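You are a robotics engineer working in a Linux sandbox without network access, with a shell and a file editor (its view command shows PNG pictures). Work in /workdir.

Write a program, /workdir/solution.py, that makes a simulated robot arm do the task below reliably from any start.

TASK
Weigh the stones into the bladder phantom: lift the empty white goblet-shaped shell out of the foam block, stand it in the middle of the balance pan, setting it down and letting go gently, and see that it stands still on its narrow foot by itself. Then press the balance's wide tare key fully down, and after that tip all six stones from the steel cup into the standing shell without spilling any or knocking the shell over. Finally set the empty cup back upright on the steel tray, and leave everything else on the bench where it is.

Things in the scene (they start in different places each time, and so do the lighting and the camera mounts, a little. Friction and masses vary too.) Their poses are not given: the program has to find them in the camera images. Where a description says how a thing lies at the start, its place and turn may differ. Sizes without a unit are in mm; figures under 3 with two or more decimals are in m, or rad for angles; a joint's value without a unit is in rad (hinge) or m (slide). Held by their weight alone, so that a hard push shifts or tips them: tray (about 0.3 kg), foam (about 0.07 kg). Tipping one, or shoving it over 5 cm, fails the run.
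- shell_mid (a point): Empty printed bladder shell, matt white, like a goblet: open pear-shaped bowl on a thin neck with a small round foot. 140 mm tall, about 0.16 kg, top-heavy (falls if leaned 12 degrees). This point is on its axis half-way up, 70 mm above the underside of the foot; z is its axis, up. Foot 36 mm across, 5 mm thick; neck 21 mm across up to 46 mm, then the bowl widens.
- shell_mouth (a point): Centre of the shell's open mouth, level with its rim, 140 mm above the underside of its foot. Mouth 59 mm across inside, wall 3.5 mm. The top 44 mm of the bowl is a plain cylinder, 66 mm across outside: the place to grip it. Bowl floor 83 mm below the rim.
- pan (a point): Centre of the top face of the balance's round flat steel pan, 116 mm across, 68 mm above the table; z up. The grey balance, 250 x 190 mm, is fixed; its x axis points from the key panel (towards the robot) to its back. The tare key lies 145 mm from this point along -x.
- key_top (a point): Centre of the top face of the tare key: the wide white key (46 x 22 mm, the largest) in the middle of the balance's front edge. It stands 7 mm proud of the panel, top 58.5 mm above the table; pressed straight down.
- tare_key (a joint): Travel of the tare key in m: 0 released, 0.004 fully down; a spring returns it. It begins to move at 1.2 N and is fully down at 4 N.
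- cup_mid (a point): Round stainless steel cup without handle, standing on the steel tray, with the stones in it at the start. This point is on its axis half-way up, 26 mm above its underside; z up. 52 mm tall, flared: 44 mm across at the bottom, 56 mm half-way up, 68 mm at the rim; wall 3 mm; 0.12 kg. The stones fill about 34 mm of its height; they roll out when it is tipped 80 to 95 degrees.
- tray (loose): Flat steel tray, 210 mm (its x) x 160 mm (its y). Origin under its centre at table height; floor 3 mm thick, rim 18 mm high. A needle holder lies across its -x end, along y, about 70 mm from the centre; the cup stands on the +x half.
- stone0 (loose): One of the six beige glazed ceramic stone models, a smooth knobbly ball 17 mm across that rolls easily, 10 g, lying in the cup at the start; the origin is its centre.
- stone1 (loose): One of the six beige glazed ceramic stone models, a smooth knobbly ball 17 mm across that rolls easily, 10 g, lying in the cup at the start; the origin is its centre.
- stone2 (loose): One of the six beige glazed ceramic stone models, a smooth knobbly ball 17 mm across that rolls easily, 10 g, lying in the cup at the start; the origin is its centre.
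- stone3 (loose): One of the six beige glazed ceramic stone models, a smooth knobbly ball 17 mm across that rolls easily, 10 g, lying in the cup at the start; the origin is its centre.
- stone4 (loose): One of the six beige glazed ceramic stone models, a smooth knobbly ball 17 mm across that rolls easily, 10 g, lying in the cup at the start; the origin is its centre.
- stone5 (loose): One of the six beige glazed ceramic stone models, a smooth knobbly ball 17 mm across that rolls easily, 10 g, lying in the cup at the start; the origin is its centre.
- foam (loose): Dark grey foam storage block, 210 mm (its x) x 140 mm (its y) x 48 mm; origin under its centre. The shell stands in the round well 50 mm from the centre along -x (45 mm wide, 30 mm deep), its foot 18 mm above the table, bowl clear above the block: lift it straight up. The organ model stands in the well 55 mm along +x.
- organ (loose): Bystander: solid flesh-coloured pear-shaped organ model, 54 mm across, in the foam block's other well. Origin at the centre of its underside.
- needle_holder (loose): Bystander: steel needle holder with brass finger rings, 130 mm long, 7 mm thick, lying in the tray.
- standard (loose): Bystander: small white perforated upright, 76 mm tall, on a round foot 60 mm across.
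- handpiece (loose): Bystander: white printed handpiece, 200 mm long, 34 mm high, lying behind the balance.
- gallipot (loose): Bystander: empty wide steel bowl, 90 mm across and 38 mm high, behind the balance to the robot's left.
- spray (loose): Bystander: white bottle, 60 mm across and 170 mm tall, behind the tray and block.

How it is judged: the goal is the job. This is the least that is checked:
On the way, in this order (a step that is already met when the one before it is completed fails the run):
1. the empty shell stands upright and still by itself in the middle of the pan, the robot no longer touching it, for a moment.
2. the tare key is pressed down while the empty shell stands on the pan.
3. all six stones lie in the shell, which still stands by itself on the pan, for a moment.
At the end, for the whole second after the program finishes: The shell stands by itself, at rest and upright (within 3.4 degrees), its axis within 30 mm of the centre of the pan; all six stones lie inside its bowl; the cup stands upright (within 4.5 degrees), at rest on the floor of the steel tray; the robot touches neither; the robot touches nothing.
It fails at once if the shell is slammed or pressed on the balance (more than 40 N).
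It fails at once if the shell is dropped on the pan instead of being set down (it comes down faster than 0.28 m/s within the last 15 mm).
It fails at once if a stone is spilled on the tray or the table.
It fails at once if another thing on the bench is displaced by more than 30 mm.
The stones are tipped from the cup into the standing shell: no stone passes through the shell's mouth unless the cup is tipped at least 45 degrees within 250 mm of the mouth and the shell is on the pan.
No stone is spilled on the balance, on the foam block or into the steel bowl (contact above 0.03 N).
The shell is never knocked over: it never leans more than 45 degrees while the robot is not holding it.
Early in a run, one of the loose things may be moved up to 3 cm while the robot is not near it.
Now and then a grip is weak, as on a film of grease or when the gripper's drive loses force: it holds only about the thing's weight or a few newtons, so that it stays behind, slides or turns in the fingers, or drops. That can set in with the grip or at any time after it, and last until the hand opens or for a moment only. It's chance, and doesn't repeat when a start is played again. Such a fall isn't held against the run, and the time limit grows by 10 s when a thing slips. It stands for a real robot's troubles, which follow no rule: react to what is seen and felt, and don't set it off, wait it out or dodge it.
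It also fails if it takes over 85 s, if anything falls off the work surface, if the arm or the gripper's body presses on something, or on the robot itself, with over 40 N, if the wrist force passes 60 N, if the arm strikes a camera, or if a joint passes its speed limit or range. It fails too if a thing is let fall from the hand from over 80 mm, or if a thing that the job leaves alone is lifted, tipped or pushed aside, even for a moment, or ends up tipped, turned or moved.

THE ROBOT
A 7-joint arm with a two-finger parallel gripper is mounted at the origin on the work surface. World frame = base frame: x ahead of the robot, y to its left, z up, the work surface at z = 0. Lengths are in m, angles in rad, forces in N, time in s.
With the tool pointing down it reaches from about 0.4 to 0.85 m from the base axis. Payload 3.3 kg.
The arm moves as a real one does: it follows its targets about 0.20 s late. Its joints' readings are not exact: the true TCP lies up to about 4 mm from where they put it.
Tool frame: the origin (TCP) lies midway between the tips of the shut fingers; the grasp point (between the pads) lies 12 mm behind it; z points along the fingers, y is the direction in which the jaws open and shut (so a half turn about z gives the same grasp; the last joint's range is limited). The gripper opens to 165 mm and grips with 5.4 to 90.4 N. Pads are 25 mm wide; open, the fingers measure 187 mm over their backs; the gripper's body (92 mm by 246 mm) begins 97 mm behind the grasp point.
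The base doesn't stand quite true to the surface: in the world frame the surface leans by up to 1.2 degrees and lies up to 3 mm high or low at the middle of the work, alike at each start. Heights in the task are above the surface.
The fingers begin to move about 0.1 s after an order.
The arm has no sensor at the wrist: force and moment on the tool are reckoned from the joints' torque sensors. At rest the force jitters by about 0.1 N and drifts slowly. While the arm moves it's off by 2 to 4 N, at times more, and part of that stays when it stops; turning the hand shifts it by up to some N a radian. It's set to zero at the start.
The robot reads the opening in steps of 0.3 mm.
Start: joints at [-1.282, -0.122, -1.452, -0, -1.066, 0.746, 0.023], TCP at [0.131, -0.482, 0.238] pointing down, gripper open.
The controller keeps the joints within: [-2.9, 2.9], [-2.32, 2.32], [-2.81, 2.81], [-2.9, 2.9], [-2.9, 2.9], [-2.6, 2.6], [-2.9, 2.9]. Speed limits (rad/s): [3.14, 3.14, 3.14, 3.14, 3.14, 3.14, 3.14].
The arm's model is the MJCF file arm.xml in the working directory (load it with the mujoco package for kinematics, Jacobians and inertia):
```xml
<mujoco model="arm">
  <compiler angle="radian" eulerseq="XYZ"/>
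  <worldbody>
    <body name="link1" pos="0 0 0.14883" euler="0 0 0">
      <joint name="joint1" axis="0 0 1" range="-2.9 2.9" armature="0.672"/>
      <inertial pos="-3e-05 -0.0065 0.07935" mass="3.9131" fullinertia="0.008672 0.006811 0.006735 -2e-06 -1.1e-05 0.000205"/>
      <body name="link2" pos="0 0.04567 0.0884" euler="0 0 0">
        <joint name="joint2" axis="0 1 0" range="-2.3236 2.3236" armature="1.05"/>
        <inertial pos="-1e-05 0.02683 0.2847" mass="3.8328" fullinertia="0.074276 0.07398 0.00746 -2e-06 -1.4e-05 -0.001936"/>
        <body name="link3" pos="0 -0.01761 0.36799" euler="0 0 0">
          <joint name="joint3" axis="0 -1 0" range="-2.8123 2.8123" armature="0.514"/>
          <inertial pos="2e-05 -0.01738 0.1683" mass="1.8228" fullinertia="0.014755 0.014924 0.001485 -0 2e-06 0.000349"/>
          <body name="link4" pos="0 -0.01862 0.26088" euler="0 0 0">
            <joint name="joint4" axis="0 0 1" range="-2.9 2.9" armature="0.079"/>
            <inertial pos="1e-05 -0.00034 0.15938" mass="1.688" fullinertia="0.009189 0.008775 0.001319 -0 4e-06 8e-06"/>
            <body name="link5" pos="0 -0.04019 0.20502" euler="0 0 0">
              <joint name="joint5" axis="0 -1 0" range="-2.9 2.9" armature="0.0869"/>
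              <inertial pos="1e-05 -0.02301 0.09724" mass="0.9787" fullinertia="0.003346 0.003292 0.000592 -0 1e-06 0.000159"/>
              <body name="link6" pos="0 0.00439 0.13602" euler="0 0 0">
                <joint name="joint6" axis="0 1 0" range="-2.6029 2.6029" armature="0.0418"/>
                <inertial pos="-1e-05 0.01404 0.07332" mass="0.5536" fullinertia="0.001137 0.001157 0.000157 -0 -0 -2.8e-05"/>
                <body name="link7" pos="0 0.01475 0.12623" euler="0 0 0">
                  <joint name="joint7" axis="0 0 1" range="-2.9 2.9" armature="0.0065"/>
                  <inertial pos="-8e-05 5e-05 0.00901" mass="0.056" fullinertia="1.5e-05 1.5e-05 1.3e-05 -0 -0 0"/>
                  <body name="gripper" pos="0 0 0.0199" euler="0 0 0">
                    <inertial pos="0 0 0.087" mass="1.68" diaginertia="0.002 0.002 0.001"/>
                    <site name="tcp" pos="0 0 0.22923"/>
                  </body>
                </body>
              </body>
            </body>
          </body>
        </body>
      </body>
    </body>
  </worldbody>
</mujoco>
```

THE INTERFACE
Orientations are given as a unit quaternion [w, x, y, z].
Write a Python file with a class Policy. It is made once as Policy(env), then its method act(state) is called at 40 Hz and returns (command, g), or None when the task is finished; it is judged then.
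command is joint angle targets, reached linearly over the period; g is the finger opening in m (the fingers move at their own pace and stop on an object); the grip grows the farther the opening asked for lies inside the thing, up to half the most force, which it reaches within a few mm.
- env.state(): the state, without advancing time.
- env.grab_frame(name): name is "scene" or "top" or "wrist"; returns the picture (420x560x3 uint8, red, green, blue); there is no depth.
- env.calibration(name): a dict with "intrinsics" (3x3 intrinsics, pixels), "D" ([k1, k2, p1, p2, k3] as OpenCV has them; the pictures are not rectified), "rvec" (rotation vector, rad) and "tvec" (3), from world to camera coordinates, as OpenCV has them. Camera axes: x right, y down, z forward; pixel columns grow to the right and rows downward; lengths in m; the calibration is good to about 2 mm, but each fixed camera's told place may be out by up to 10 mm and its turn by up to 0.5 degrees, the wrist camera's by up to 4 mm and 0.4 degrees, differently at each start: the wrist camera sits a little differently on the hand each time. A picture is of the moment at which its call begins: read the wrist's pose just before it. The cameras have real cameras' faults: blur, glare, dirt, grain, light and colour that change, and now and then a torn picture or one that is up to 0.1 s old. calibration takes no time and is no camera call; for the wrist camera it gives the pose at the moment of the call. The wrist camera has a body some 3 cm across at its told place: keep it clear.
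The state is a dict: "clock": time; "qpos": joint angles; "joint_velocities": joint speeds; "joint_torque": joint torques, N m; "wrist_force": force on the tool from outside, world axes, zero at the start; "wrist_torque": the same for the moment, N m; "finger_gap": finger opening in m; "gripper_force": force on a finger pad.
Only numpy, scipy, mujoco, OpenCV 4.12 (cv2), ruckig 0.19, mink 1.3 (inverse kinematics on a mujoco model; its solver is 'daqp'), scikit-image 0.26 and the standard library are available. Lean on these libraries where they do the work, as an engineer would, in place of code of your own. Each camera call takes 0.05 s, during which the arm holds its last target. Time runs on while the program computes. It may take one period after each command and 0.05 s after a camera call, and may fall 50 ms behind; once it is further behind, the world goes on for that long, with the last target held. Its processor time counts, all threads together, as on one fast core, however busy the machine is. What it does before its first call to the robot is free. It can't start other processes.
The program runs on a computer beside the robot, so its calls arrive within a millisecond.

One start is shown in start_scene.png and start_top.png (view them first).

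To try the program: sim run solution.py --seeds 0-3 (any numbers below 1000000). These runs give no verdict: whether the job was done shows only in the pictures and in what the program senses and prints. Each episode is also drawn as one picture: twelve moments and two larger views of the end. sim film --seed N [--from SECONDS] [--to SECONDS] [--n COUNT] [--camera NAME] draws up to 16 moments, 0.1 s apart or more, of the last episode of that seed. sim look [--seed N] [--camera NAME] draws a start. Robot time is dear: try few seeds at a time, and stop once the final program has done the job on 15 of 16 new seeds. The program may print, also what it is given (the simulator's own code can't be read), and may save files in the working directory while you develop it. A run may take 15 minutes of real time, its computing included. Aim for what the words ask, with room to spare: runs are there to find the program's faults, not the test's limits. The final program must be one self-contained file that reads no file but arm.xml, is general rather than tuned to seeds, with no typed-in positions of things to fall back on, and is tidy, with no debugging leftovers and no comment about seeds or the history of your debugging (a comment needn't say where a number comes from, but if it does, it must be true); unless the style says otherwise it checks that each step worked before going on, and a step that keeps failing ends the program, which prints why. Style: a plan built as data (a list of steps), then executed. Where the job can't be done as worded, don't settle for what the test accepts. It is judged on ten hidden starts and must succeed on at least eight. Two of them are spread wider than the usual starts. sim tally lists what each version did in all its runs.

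View /workdir/start_scene.png

View /workdir/start_top.png

```bash
cd /workdir; ls -la; sim --help; sim run --help; sim look --help; sim film --help; nproc; python -V
```

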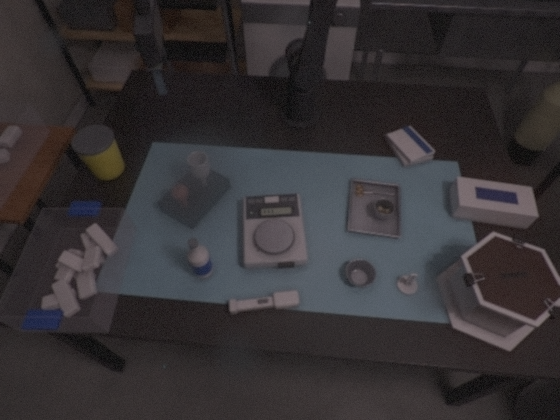

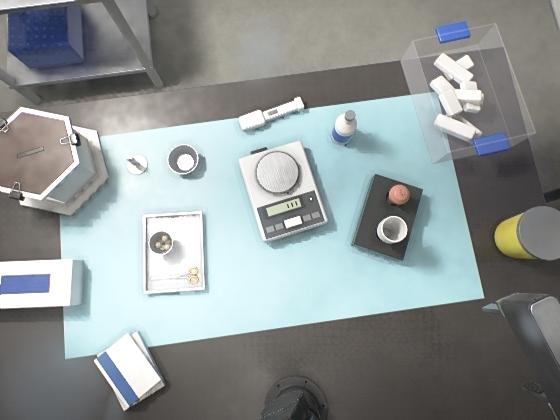

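```text
total 640
drwxr-xr-x  3 agent agent   4096 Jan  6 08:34 .
drwxr-xr-x 23 root  root    4096 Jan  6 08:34 ..
-rw-r--r--  1 agent agent   2413 Jan  1  1970 arm.xml
drwxr-xr-x  2 agent agent   4096 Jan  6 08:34 pics
-rw-r--r--  1 agent agent 338187 Jan  1  1970 start_scene.png
-rw-r--r--  1 agent agent 296547 Jan  1  1970 start_top.png
usage: sim [-h] {run,look,film,tally} ...

positional arguments:
  {run,look,film,tally}

options:
  -h, --help            show this help message and exit
usage: sim run [-h] [--seeds SEEDS] [--film] program

positional arguments:
  program

options:
  -h, --help     show this help message and exit
  --seeds SEEDS
  --film
usage: sim look [-h] [--seed SEED] [--camera CAMERA]

options:
  -h, --help       show this help message and exit
  --seed SEED
  --camera CAMERA
usage: sim film [-h] [--seed SEED] [--from START] [--to STOP] [--n N]
                [--camera CAMERA]

options:
  -h, --help       show this help message and exit
  --seed SEED
  --from START
  --to STOP
  --n N
  --camera CAMERA
4
Python 3.13.15
```

```bash
cd /workdir; for s in 0 1 2 3; do sim look --seed $s --camera top; done; sim look --seed 0 --camera wrist; sim look --seed 0; ls pics; python -c "
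import cv2
for n in ['scene','top']:
    im=cv2.imread(f'start_{n}.png'); cv2.imwrite(f'/tmp/{n}.png',cv2.resize(im,None,fx=3,fy=3,interpolation=cv2.INTER_CUBIC))
"; pip list 2>/dev/null
```

View /tmp/top.png

```text
picture: /workdir/pics/look_1.png
picture: /workdir/pics/look_2.png
picture: /workdir/pics/look_3.png
picture: /workdir/pics/look_4.png
picture: /workdir/pics/look_5.png
picture: /workdir/pics/look_6.png
look_1.png
look_2.png
look_3.png
look_4.png
look_5.png
look_6.png
```

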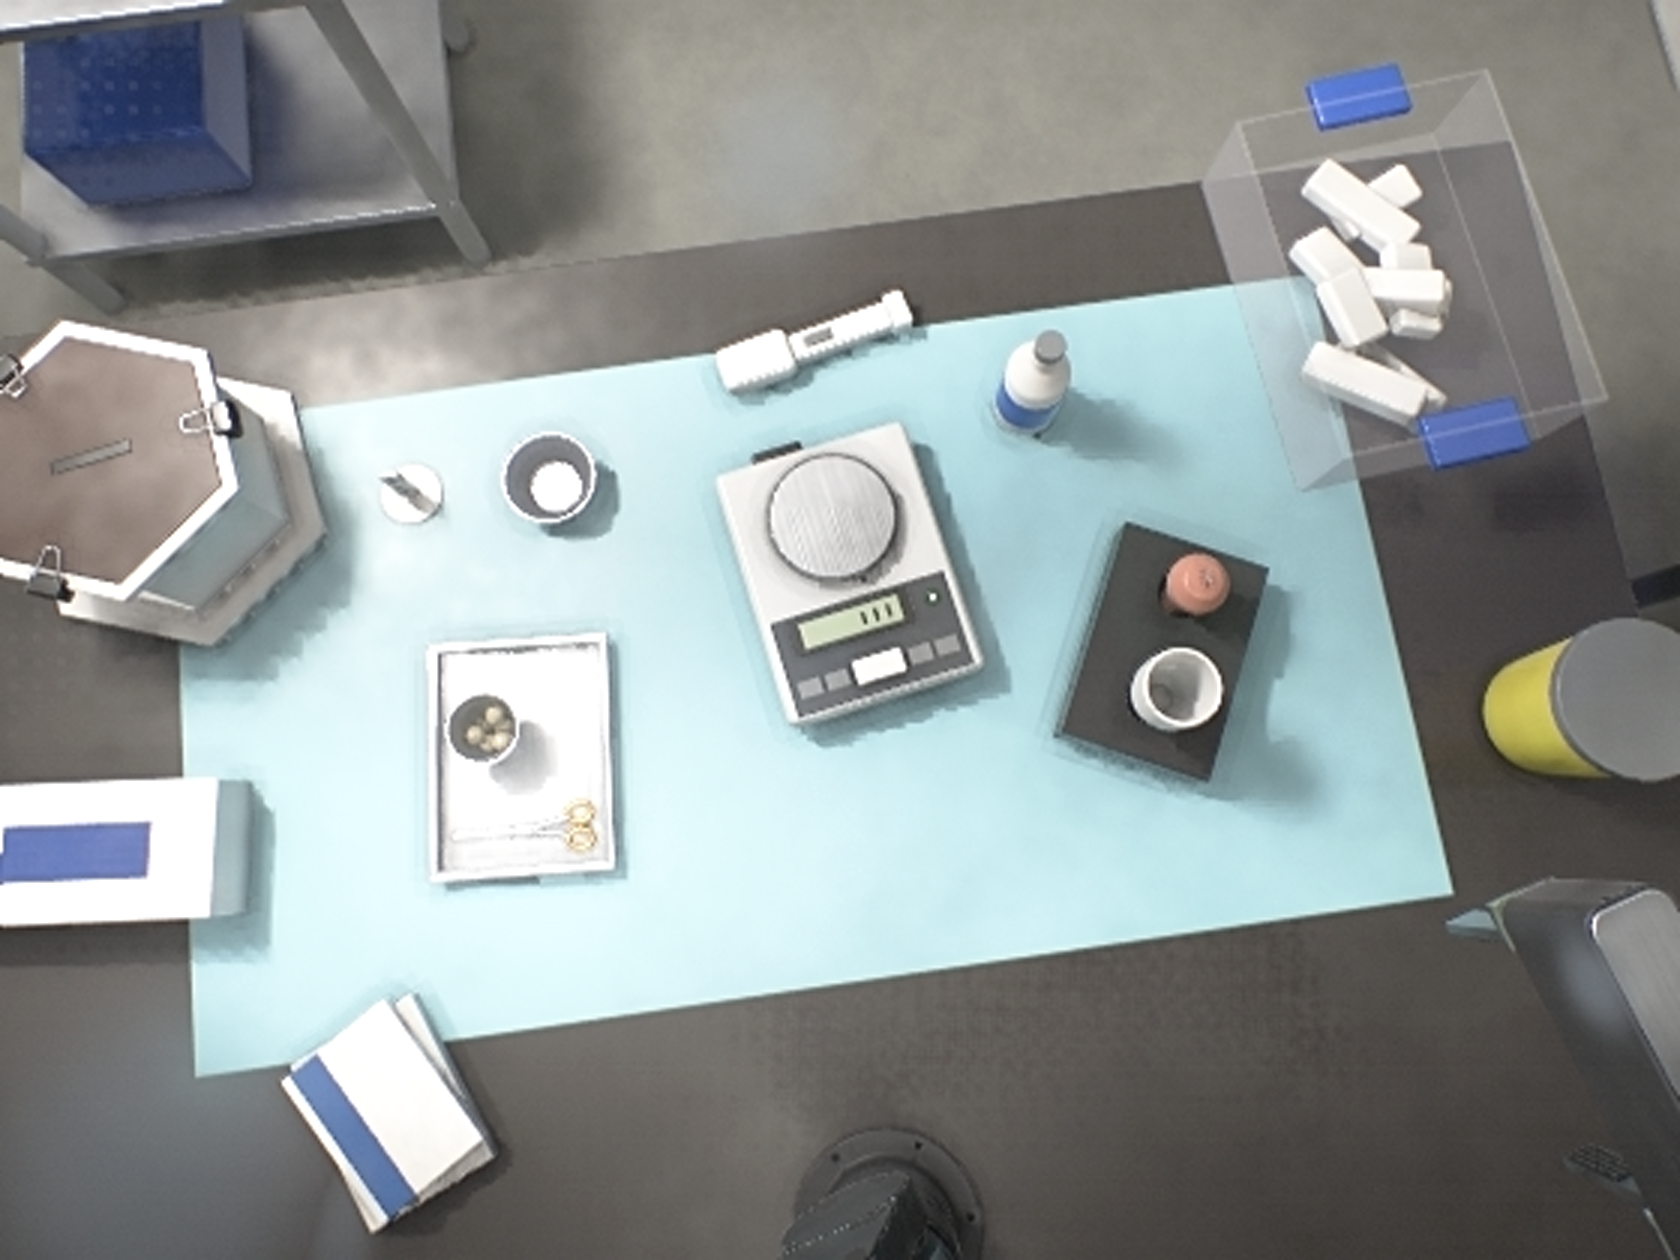

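```bash
cd /workdir; for s in 4 5 6 7 8 9 10 11; do sim look --seed $s --camera top; done; python -c "
import cv2,numpy as np
ims=[cv2.imread(f'pics/look_{i}.png') for i in range(1,15)]
print([i.shape for i in ims])
ims=[cv2.resize(i,(560,420)) for i in ims]
ims+=[ims[0]*0]*2
cv2.imwrite('/tmp/m.png',np.vstack([np.hstack(ims[i*4:i*4+4]) for i in range(4)]))
"
```

View /tmp/m.png

```text
picture: /workdir/pics/look_7.png
picture: /workdir/pics/look_8.png
picture: /workdir/pics/look_9.png
picture: /workdir/pics/look_10.png
picture: /workdir/pics/look_11.png
picture: /workdir/pics/look_12.png
picture: /workdir/pics/look_13.png
picture: /workdir/pics/look_14.png
[(420, 560, 3), (420, 560, 3), (420, 560, 3), (420, 560, 3), (420, 560, 3), (420, 560, 3), (420, 560, 3), (420, 560, 3), (420, 560, 3), (420, 560, 3), (420, 560, 3), (420, 560, 3), (420, 560, 3), (420, 560, 3)]
```

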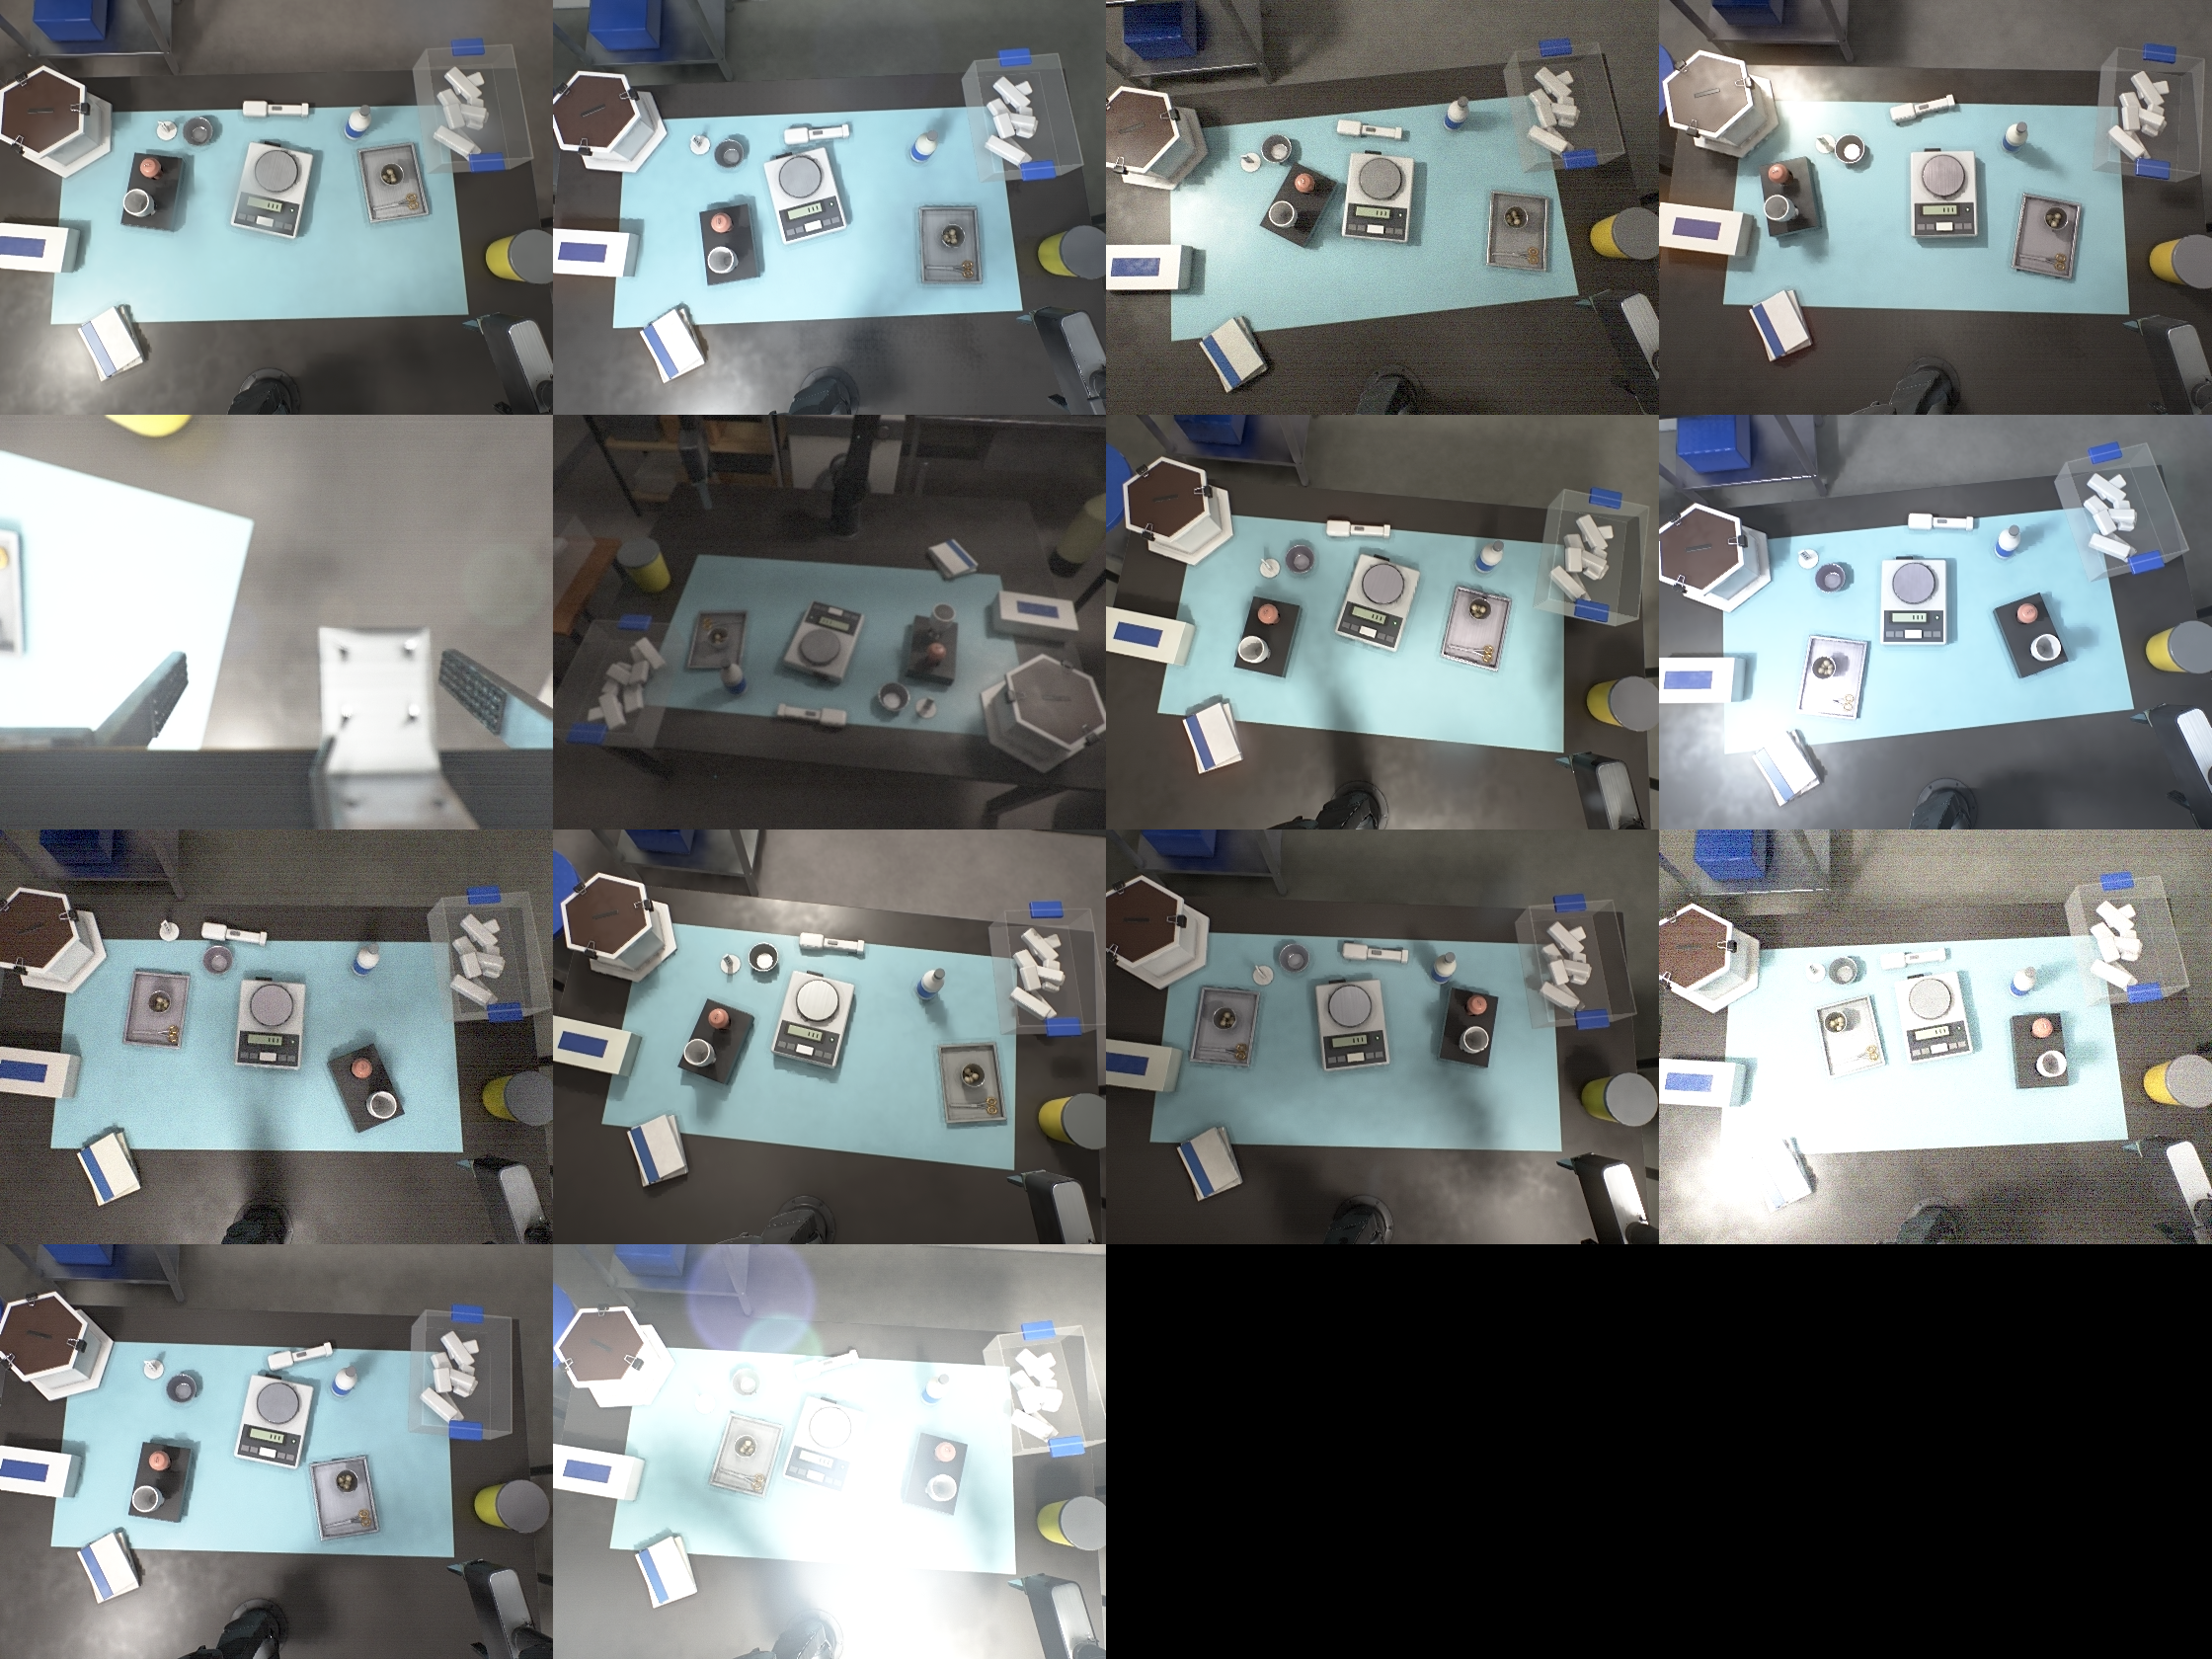

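```bash
cd /workdir; mkdir -p dev data; cat > dev/probe0.py <<'E'
import numpy as np, pickle, glob, os, sys
class Policy:
    def __init__(s, env):
        s.env=env
    def act(s, st):
        d={'st':st}
        for n in ['top','scene','wrist']:
            d[n]=([s.env.grab_frame(n) for _ in range(3)], s.env.calibration(n))
        k='%.5f'%abs(d['top'][1]['rvec'][0]+d['top'][1]['tvec'][1])
        pickle.dump(d,open(f'/workdir/data/p0_{k}.pkl','wb'))
        print(k, s.env.state()['clock'])
        return None
E
time sim run dev/probe0.py --seeds 0-1; ls data; python - <<'E'
import pickle,glob,numpy as np,cv2,mujoco
np.set_printoptions(precision=4,suppress=True)
m=mujoco.MjModel.from_xml_path('arm.xml');D=mujoco.MjData(m)
for f in glob.glob('data/p0*'):
    d=pickle.load(open(f,'rb'));print(d['st'])
    D.qpos[:]=d['st']['qpos'];mujoco.mj_kinematics(m,D);p=D.site_xpos[0];Rt=D.site_xmat[0].reshape(3,3);print(p,Rt)
    for n in ['top','scene','wrist']:
        c=d[n][1];R=cv2.Rodrigues(np.array(c['rvec']))[0];C=-R.T@np.array(c['tvec']);print(n,c,C)
    print(Rt.T@(C-p),Rt.T@R.T)
E
```

```text
seed 0: ran (1.75 s)
  peaks (forces smoothed over 0.04 s; joint_speed as a share of its limit): {'wrist_N': 0.08, 'joint_speed': 0.0}
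  printed:
    2.66551 0.45
seed 1: ran (1.75 s)
  peaks (forces smoothed over 0.04 s; joint_speed as a share of its limit): {'wrist_N': 0.08, 'joint_speed': 0.0}
  printed:
    2.63449 0.45
2 run
p0_2.63449.pkl
p0_2.66551.pkl
{'clock': 0.0, 'qpos': array([-1.2817, -0.1202, -1.4545,  0.    , -1.0671,  0.7483,  0.0246]), 'joint_velocities': array([-0.0004,  0.0005,  0.0005,  0.0006, -0.0006,  0.0005,  0.0007]), 'joint_torque': array([  2.0121, -21.9419,  26.5604,  -1.4888,   2.5466,   0.0034,
         0.033 ]), 'wrist_force': array([0., 0., 0.]), 'wrist_torque': array([ 0.0033, -0.0075,  0.0022]), 'gripper_force': 0.0, 'finger_gap': 0.16522799999999999}
[ 0.1307 -0.4802  0.2359] [[-0.2614  0.9652 -0.0023]
 [ 0.9652  0.2614  0.0078]
 [ 0.0081 -0.0002 -1.    ]]
top {'intrinsics': array([[431.6988,   0.    , 276.805 ],
       [  0.    , 431.6988, 189.9875],
       [  0.    ,   0.    ,   1.    ]]), 'D': array([0., 0., 0., 0., 0.]), 'rvec': array([ 2.0661, -2.1565,  0.188 ]), 'tvec': array([0.0185, 0.5684, 1.167 ])} [ 0.3323 -0.0212  1.2548]
scene {'intrinsics': array([[376.075,   0.   , 280.375],
       [  0.   , 375.9  , 209.85 ],
       [  0.   ,   0.   ,   1.   ]]), 'D': array([-0.028 ,  0.0185,  0.    ,  0.    ,  0.    ]), 'rvec': array([ 1.8089,  1.9001, -0.6069]), 'tvec': array([ 0.0227, -0.3869,  1.5253])} [1.2178 0.0115 0.9968]
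wrist {'intrinsics': array([[342.44  ,   0.    , 282.3263],
       [  0.    , 342.0463, 209.6225],
       [  0.    ,   0.    ,   1.    ]]), 'D': array([-0.0546,  0.0603,  0.0001,  0.0009, -0.0196]), 'rvec': array([-0.4076,  3.0541,  0.4035]), 'tvec': array([0.0217, 0.4466, 0.5805])} [ 0.1733 -0.556   0.4447]
[-0.0826  0.0213 -0.2094] [[-0.0008  0.9678  0.2518]
 [-1.     -0.0009  0.0004]
 [ 0.0007 -0.2518  0.9678]]
{'clock': 0.0, 'qpos': array([-1.2817, -0.1202, -1.4545,  0.    , -1.0671,  0.7483,  0.0246]), 'joint_velocities': array([-0.0005,  0.0003, -0.0007,  0.0001, -0.0007,  0.0009,  0.0005]), 'joint_torque': array([  2.009 , -21.9649,  26.5494,  -1.5161,   2.5262,  -0.0054,
         0.0334]), 'wrist_force': array([0., 0., 0.]), 'wrist_torque': array([-0.0022, -0.0014, -0.0033]), 'gripper_force': 0.0, 'finger_gap': 0.16522799999999999}
[ 0.1307 -0.4802  0.2359] [[-0.2614  0.9652 -0.0023]
 [ 0.9652  0.2614  0.0078]
 [ 0.0081 -0.0002 -1.    ]]
top {'intrinsics': array([[431.6988,   0.    , 276.805 ],
       [  0.    , 431.6988, 189.9875],
       [  0.    ,   0.    ,   1.    ]]), 'D': array([0., 0., 0., 0., 0.]), 'rvec': array([ 2.0878, -2.1516,  0.1885]), 'tvec': array([-0.0087,  0.5778,  1.1496])} [ 0.3544 -0.0332  1.2364]
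scene {'intrinsics': array([[376.075,   0.   , 280.375],
       [  0.   , 375.9  , 209.85 ],
       [  0.   ,   0.   ,   1.   ]]), 'D': array([-0.028 ,  0.0185,  0.    ,  0.    ,  0.    ]), 'rvec': array([ 1.7785,  1.9529, -0.6093]), 'tvec': array([ 0.0542, -0.3778,  1.5521])} [1.214  0.0313 1.0392]
wrist {'intrinsics': array([[342.44  ,   0.    , 282.3263],
       [  0.    , 342.0463, 209.6225],
       [  0.    ,   0.    ,   1.    ]]), 'D': array([-0.0546,  0.0603,  0.0001,  0.0009, -0.0196]), 'rvec': array([-0.4076,  3.0541,  0.4035]), 'tvec': array([0.0217, 0.4466, 0.5805])} [ 0.1734 -0.556   0.4447]
[-0.0826  0.0213 -0.2094] [[-0.0008  0.9678  0.2518]
 [-1.     -0.0009  0.0004]
 [ 0.0007 -0.2518  0.9678]]

real	0m5.875s
user	0m0.034s
sys	0m0.005s
```

```bash
cd /workdir; sed -i "s/k='%.5f'.*/k='%.5f'%abs(d['top'][1]['rvec'][0]+d['top'][1]['tvec'][1])/" dev/probe0.py; sim run dev/probe0.py --seeds 2-31 > /tmp/o.txt; grep -E "^seed|^    [0-9]" /tmp/o.txt | paste - - | awk '{print $2,$6}' | tr -d : > /tmp/map.txt; echo "0 2.66551
1 2.63449" >> /tmp/map.txt; while read s k; do mv data/p0_$k.pkl data/s$s.pkl; done < /tmp/map.txt; ls data
cat > dev/rect.py <<'E'
import pickle,numpy as np,cv2
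def rect(im,c,z,res=0.003,xr=(0.2,0.95),yr=(-0.6,0.6)):
    xs=np.arange(xr[1],xr[0],-res);ys=np.arange(yr[1],yr[0],-res)
    X,Y=np.meshgrid(xs,ys,indexing='ij');P=np.stack([X,Y,X*0+z],-1).reshape(-1,3)
    uv=cv2.projectPoints(P,c['rvec'],c['tvec'],c['intrinsics'],c['D'])[0].reshape(len(xs),len(ys),2).astype('f4')
    return cv2.remap(im,uv,None,cv2.INTER_LINEAR)
if __name__=='__main__':
  for n in ['top','scene']:
    o=[]
    for s in range(32):
        d=pickle.load(open(f'data/s{s}.pkl','rb'))
        im=np.median(d[n][0],0).astype('u1')
        r=rect(im,d[n][1],0.05)[...,::-1].copy();cv2.putText(r,str(s),(5,20),0,0.7,(0,0,255),2);o.append(r)
    o+=[o[0]*0]*3
    cv2.imwrite(f'/tmp/{n}.png',np.vstack([np.hstack(o[i*5:i*5+5]) for i in range(7)]))
E
python dev/rect.py
```

View /tmp/top.png

View /tmp/scene.png

```text
s0.pkl
s1.pkl
s10.pkl
s11.pkl
s12.pkl
s13.pkl
s14.pkl
s15.pkl
s16.pkl
s17.pkl
s18.pkl
s19.pkl
s2.pkl
s20.pkl
s21.pkl
s22.pkl
s23.pkl
s24.pkl
s25.pkl
s26.pkl
s27.pkl
s28.pkl
s29.pkl
s3.pkl
s30.pkl
s31.pkl
s4.pkl
s5.pkl
s6.pkl
s7.pkl
s8.pkl
s9.pkl
```

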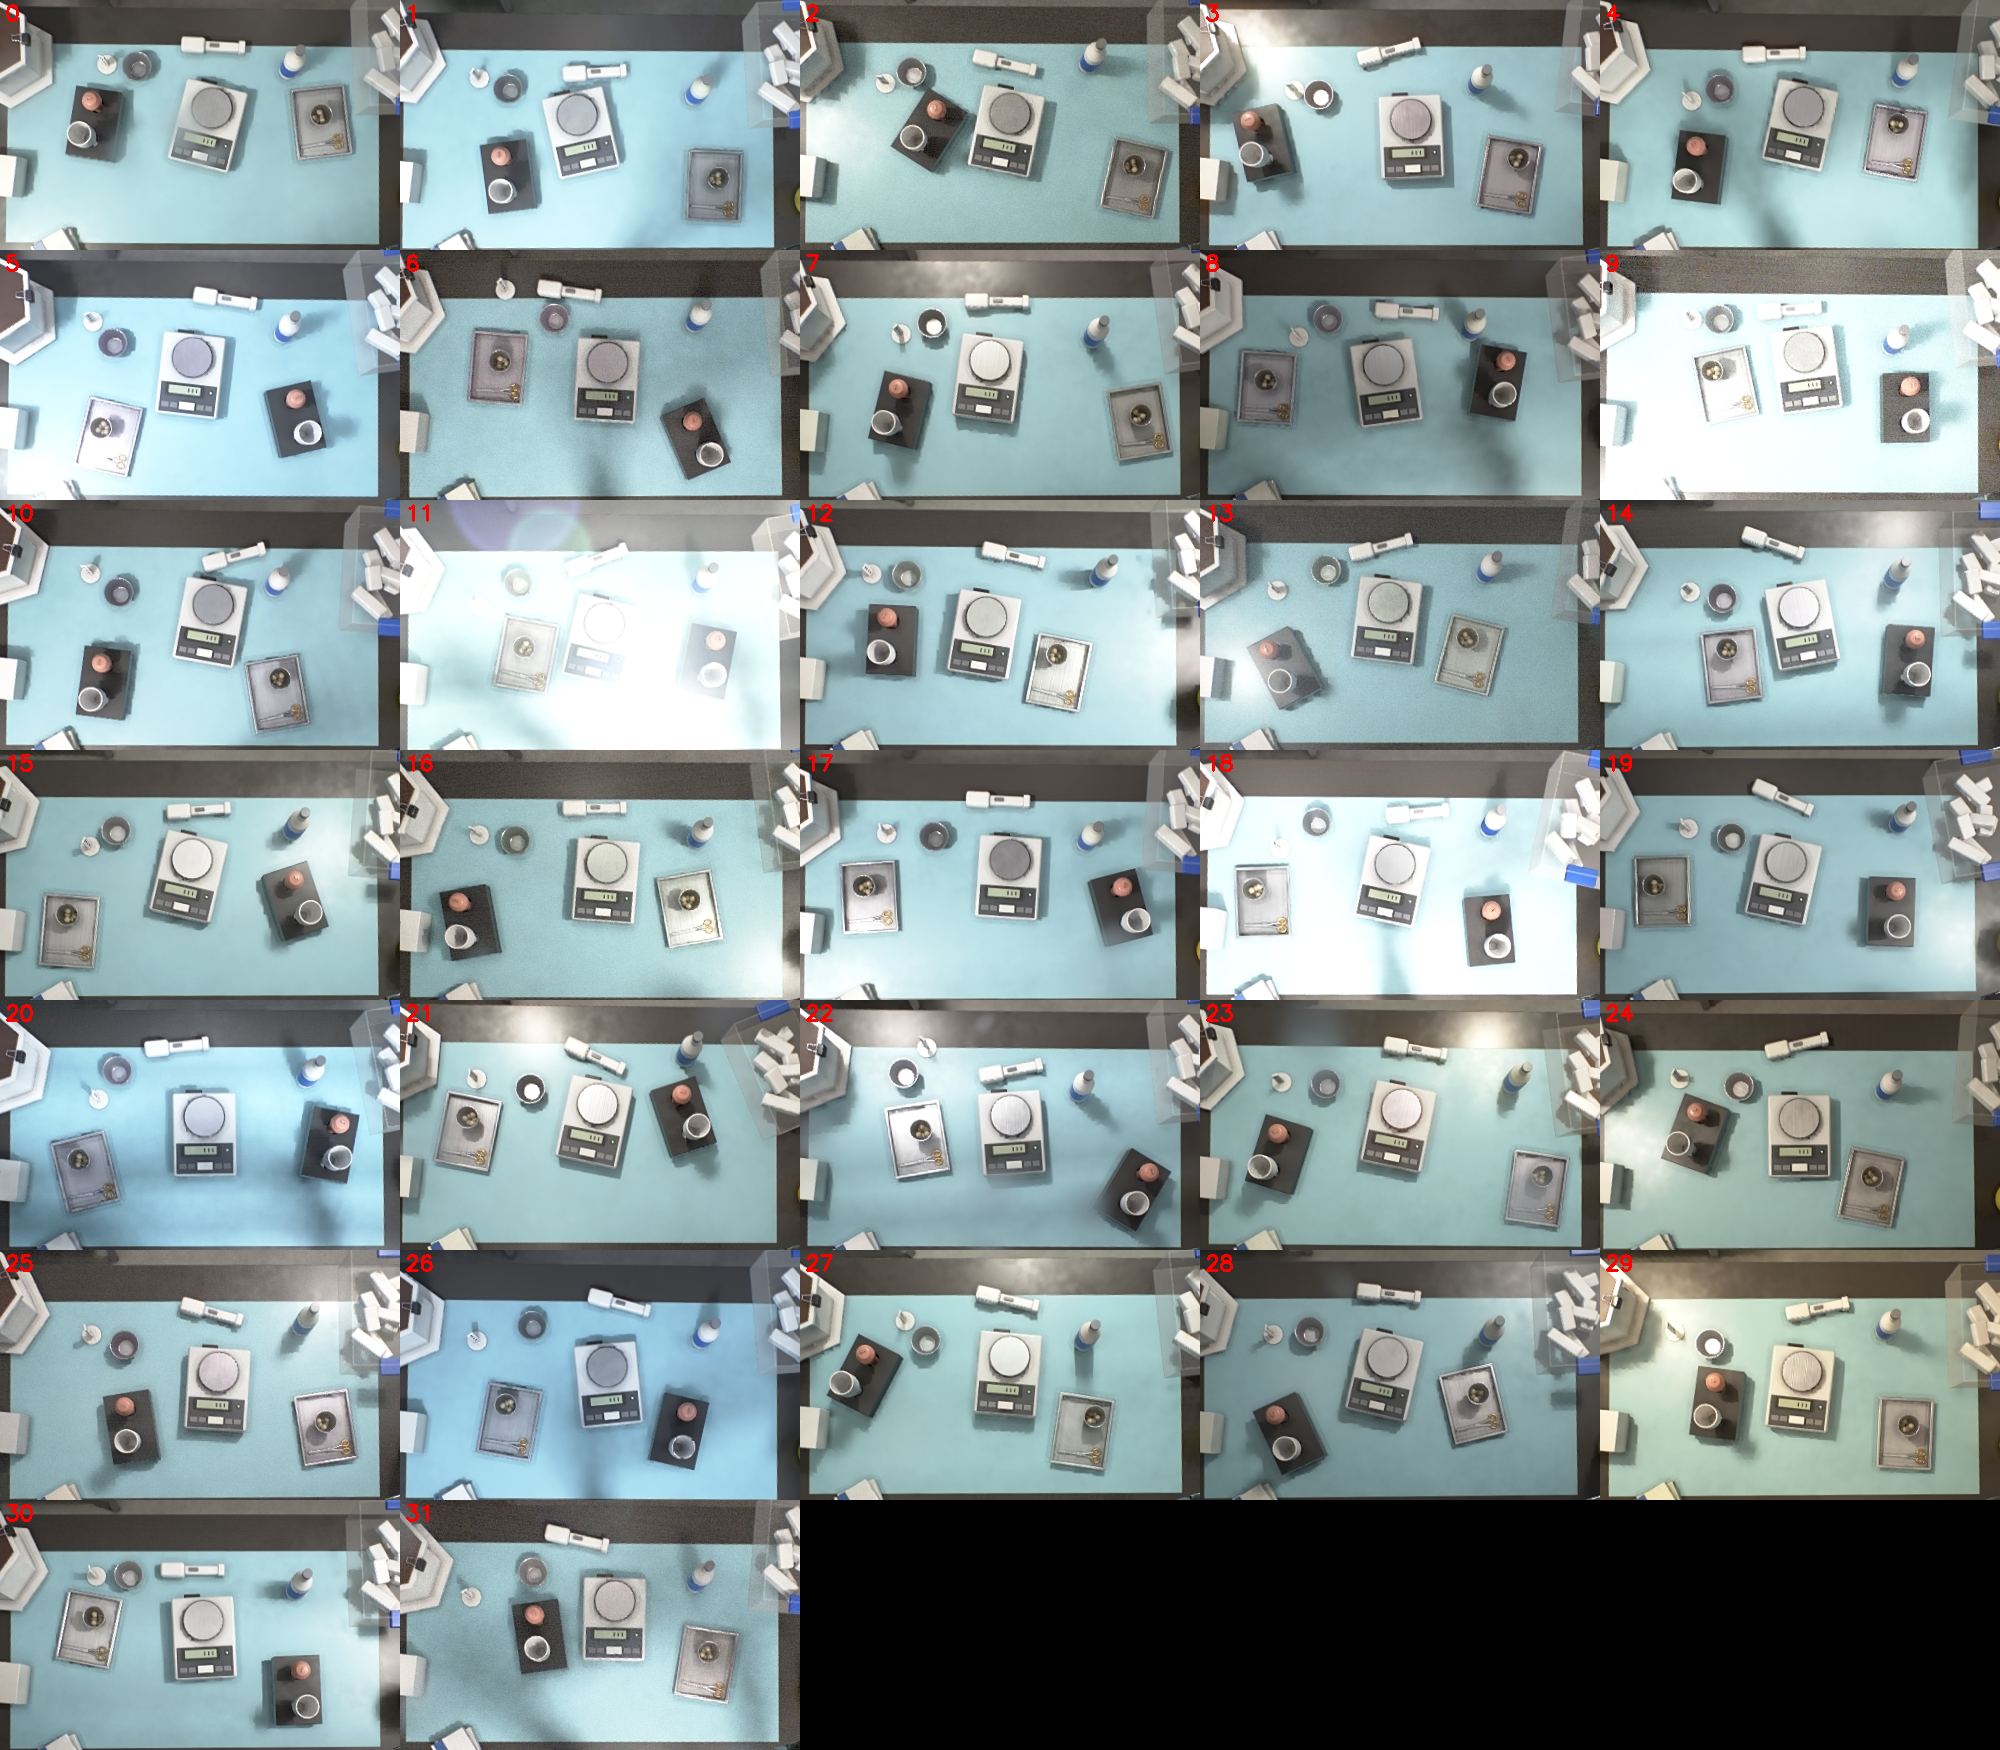

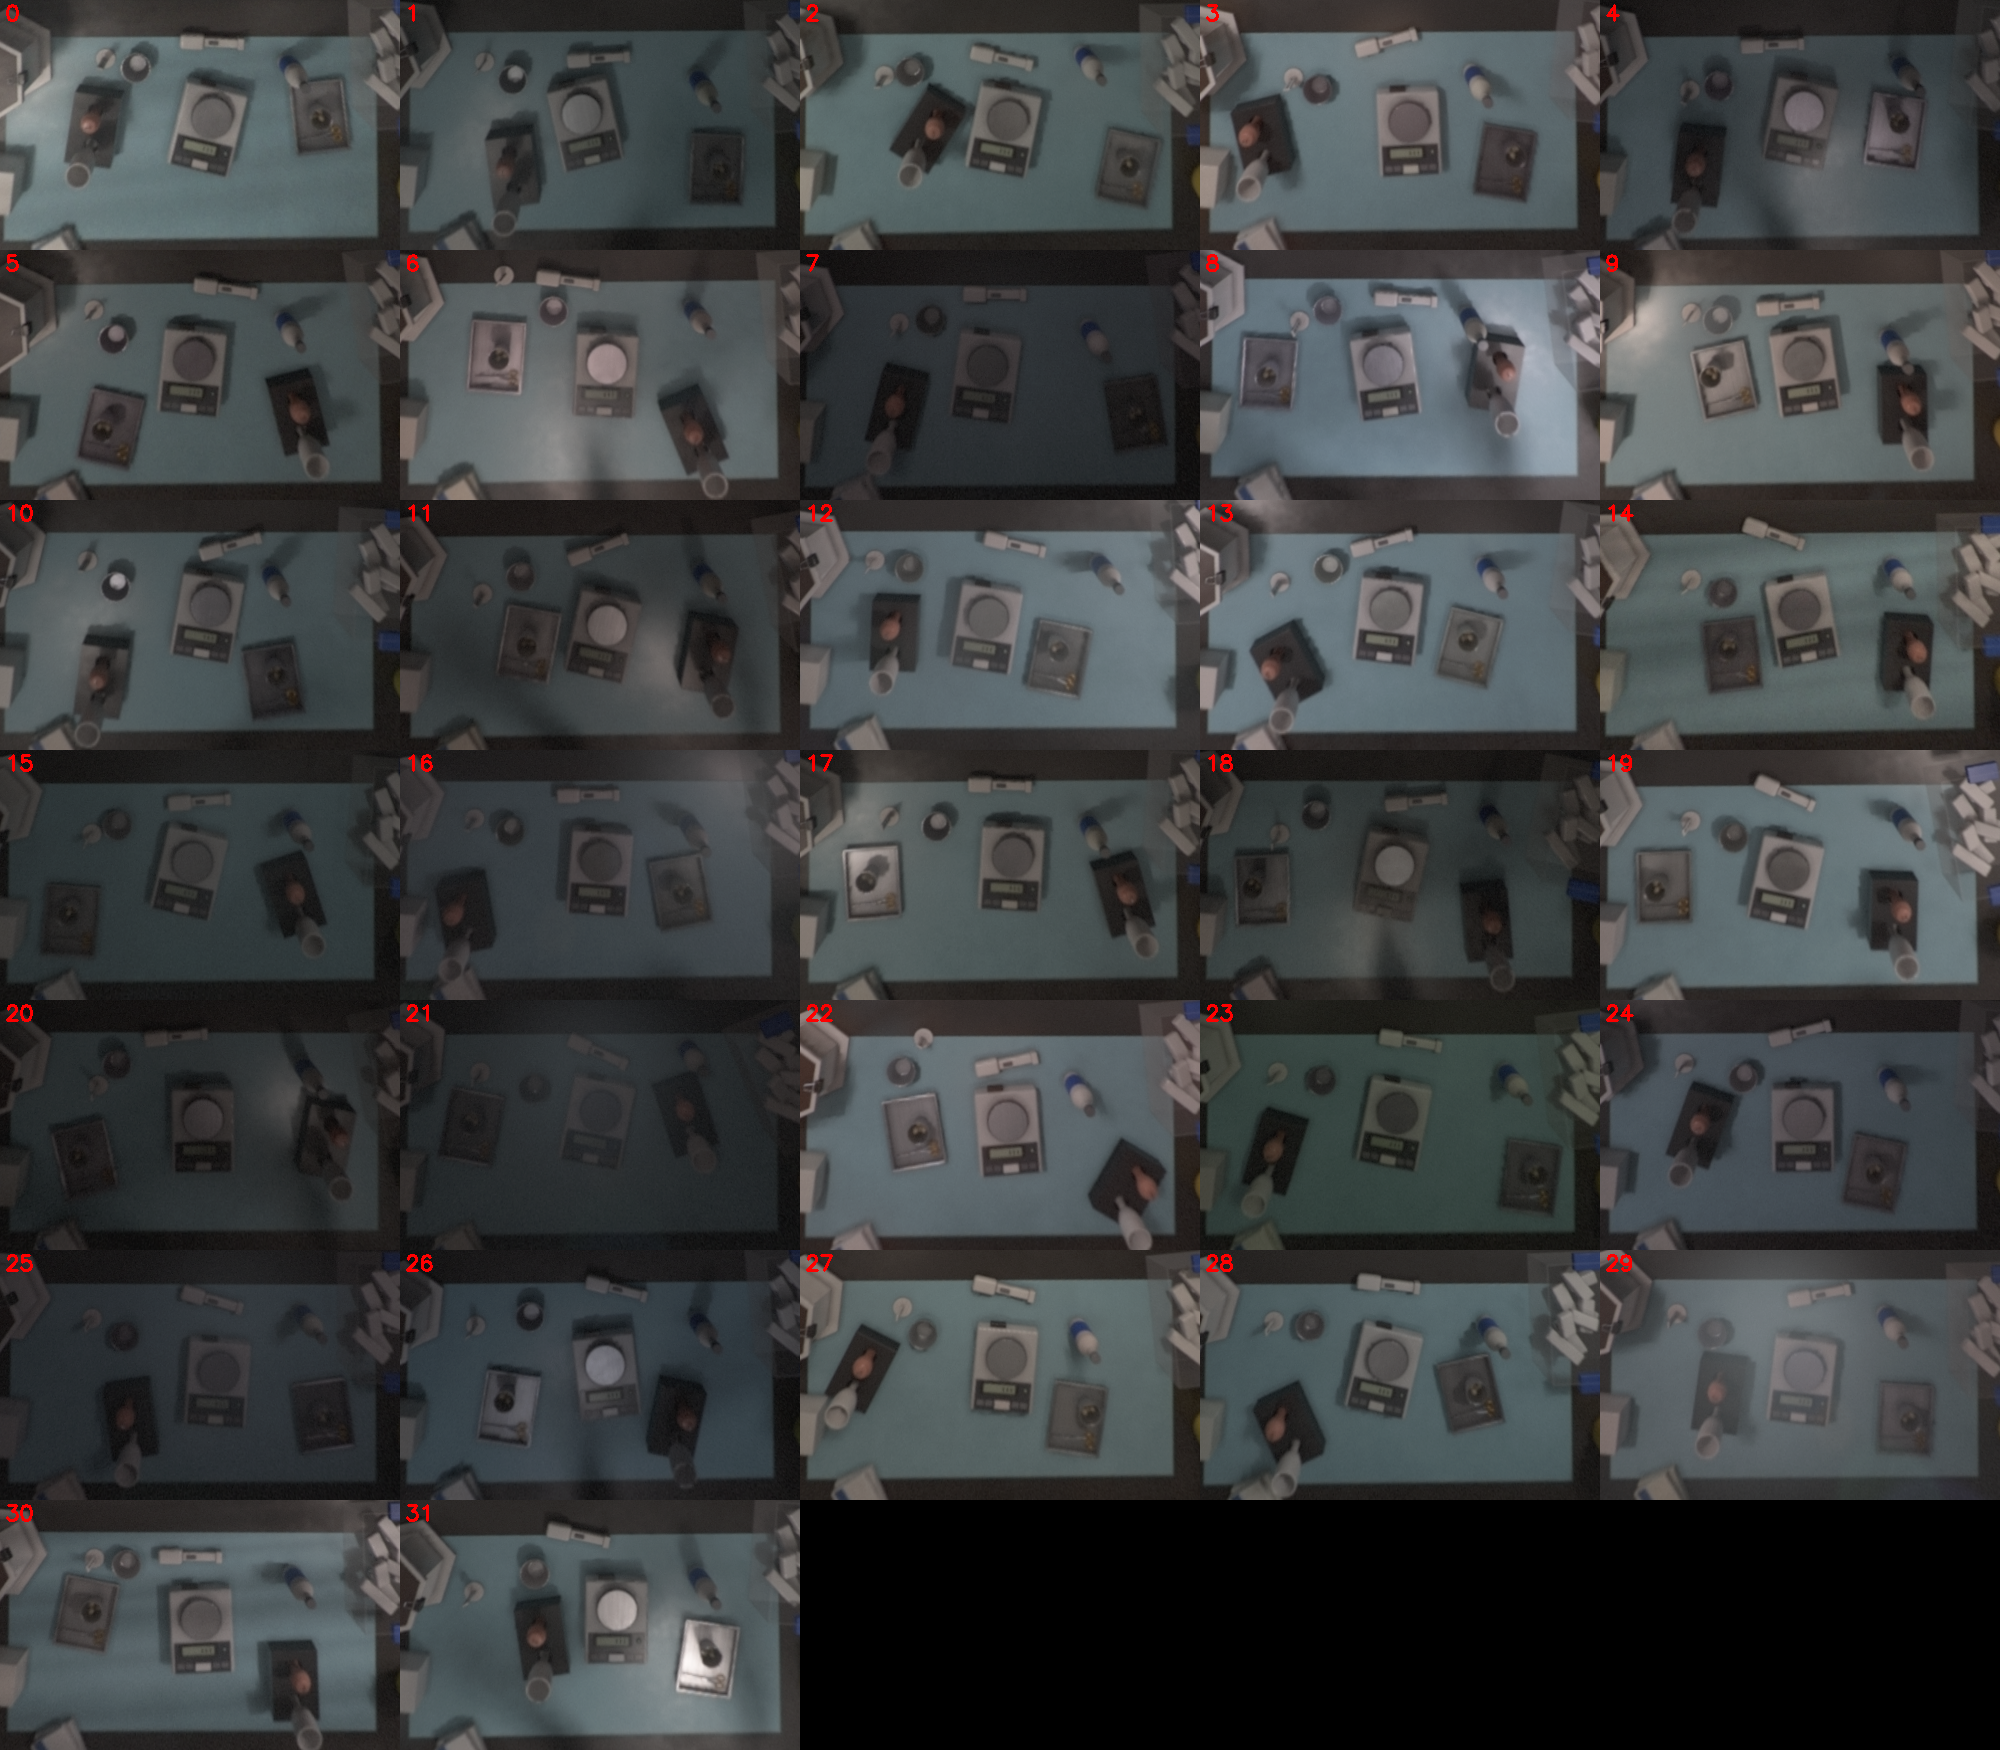

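```bash
cd /workdir; cat > dev/coarse.py <<'E'
import pickle,numpy as np,cv2,time,sys
RES=0.003; XR=(0.2,0.95); YR=(-0.62,0.62)
xs=np.arange(*XR,RES); ys=np.arange(*YR,RES)
def project(P,c):
    R=cv2.Rodrigues(np.asarray(c['rvec'],float))[0]; p=P@R.T+c['tvec']
    x=p[...,:2]/p[...,2:]; k1,k2,p1,p2,k3=c['D']; r2=(x**2).sum(-1,keepdims=True)
    x=x*(1+r2*(k1+r2*(k2+r2*k3))); K=c['intrinsics']
    return x*[K[0,0],K[1,1]]+K[:2,2]
def field(im,c,z):
    X,Y=np.meshgrid(xs,ys,indexing='ij')
    uv=project(np.stack([X,Y,X*0+z],-1),c).astype('f4')
    r=cv2.GaussianBlur(cv2.remap(im,uv,None,cv2.INTER_LINEAR,borderMode=cv2.BORDER_REPLICATE),(0,0),0.7)
    gx=cv2.Sobel(r,-1,0,1);gy=cv2.Sobel(r,-1,1,0)
    a=(gx*gx-gy*gy).sum(-1);b=(2*gx*gy).sum(-1);e=(gx*gx+gy*gy).sum(-1)
    n=e+cv2.blur(e,(15,15))*0.5+4*np.median(e)+1
    return np.dstack([a/n,b/n]).astype('f4')
def circle(r,cx=0,cy=0):
    a=np.linspace(0,2*np.pi,int(2*np.pi*r/0.002),endpoint=False)
    return np.c_[cx+r*np.cos(a),cy+r*np.sin(a),a]
def box(lx,ly,cx=0,cy=0):
    u=np.arange(-lx/2+.002,lx/2-.001,.002);v=np.arange(-ly/2+.002,ly/2-.001,.002)
    return np.vstack([np.c_[cx+u,cy+s*ly/2+0*u,0*u+np.pi/2] for s in(-1,1)]+[np.c_[cx+s*lx/2+0*v,cy+v,0*v] for s in(-1,1)])
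def corr(f,o,yaw):
    c,s=np.cos(yaw),np.sin(yaw);p=o[:,:2]@np.array([[c,s],[-s,c]])/RES;a=2*(o[:,2]+yaw)
    h=int(np.abs(p).max())+2;k=np.zeros((2*h+1,2*h+1,2),'f4');i=np.rint(p).astype(int)+h
    np.add.at(k,(i[:,0],i[:,1]),np.c_[np.cos(a),np.sin(a)]/len(o))
    return sum(cv2.filter2D(f[...,j],-1,k[...,j],borderType=cv2.BORDER_CONSTANT) for j in (0,1))
def find(views,parts,yaws,mask=None):
    fs=[(sum(cv2.GaussianBlur(field(im,c,z),(0,0),1.0) for im,c in views)/len(views),o,w) for z,o,w in parts]
    best=(-9,)
    for yaw in yaws:
        S=sum(w*corr(f,o,yaw) for f,o,w in fs)
        if mask is not None:S=S*mask
        i,j=np.unravel_index(S.argmax(),S.shape)
        if S[i,j]>best[0]:best=(S[i,j],xs[i],ys[j],yaw)
    return np.array(best)
if __name__=='__main__':
    from rect import rect
    o=[]
    for s in [0,1,3,7]:
        d=pickle.load(open(f'data/s{s}.pkl','rb'))
        im=np.median(d['top'][0],0).astype('f4');c=d['top'][1]
        t=time.time()
        b=find([(im,c)],[(0.068,circle(.058),1),(0.058,box(.022,.046,-.145),.5)],np.radians(np.arange(-30,31,2)));print(b,time.time()-t)
        R=np.array([[np.cos(b[3]),-np.sin(b[3])],[np.sin(b[3]),np.cos(b[3])]])
        X,Y=np.meshgrid(np.arange(.12,-.2,-.0005),np.arange(.125,-.125,-.0005),indexing='ij')
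        P=np.stack([X,Y],-1)@R.T+b[1:3]
        o.append(cv2.remap(im,project(np.dstack([P,X*0+.054]),c).astype('f4'),None,cv2.INTER_CUBIC)[...,::-1])
    cv2.imwrite('/tmp/a.png',np.hstack(o))
E
PYTHONPATH=dev python dev/coarse.py
```

View /tmp/a.png

```text
Traceback (most recent call last):
  File "/workdir/dev/coarse.py", line 1, in <module>
    import pickle,numpy as np,cv2,time,sys
ModuleNotFoundError: No module named 'cv2'
```

```text
The path /tmp/a.png does not exist. Please provide a valid path.
```

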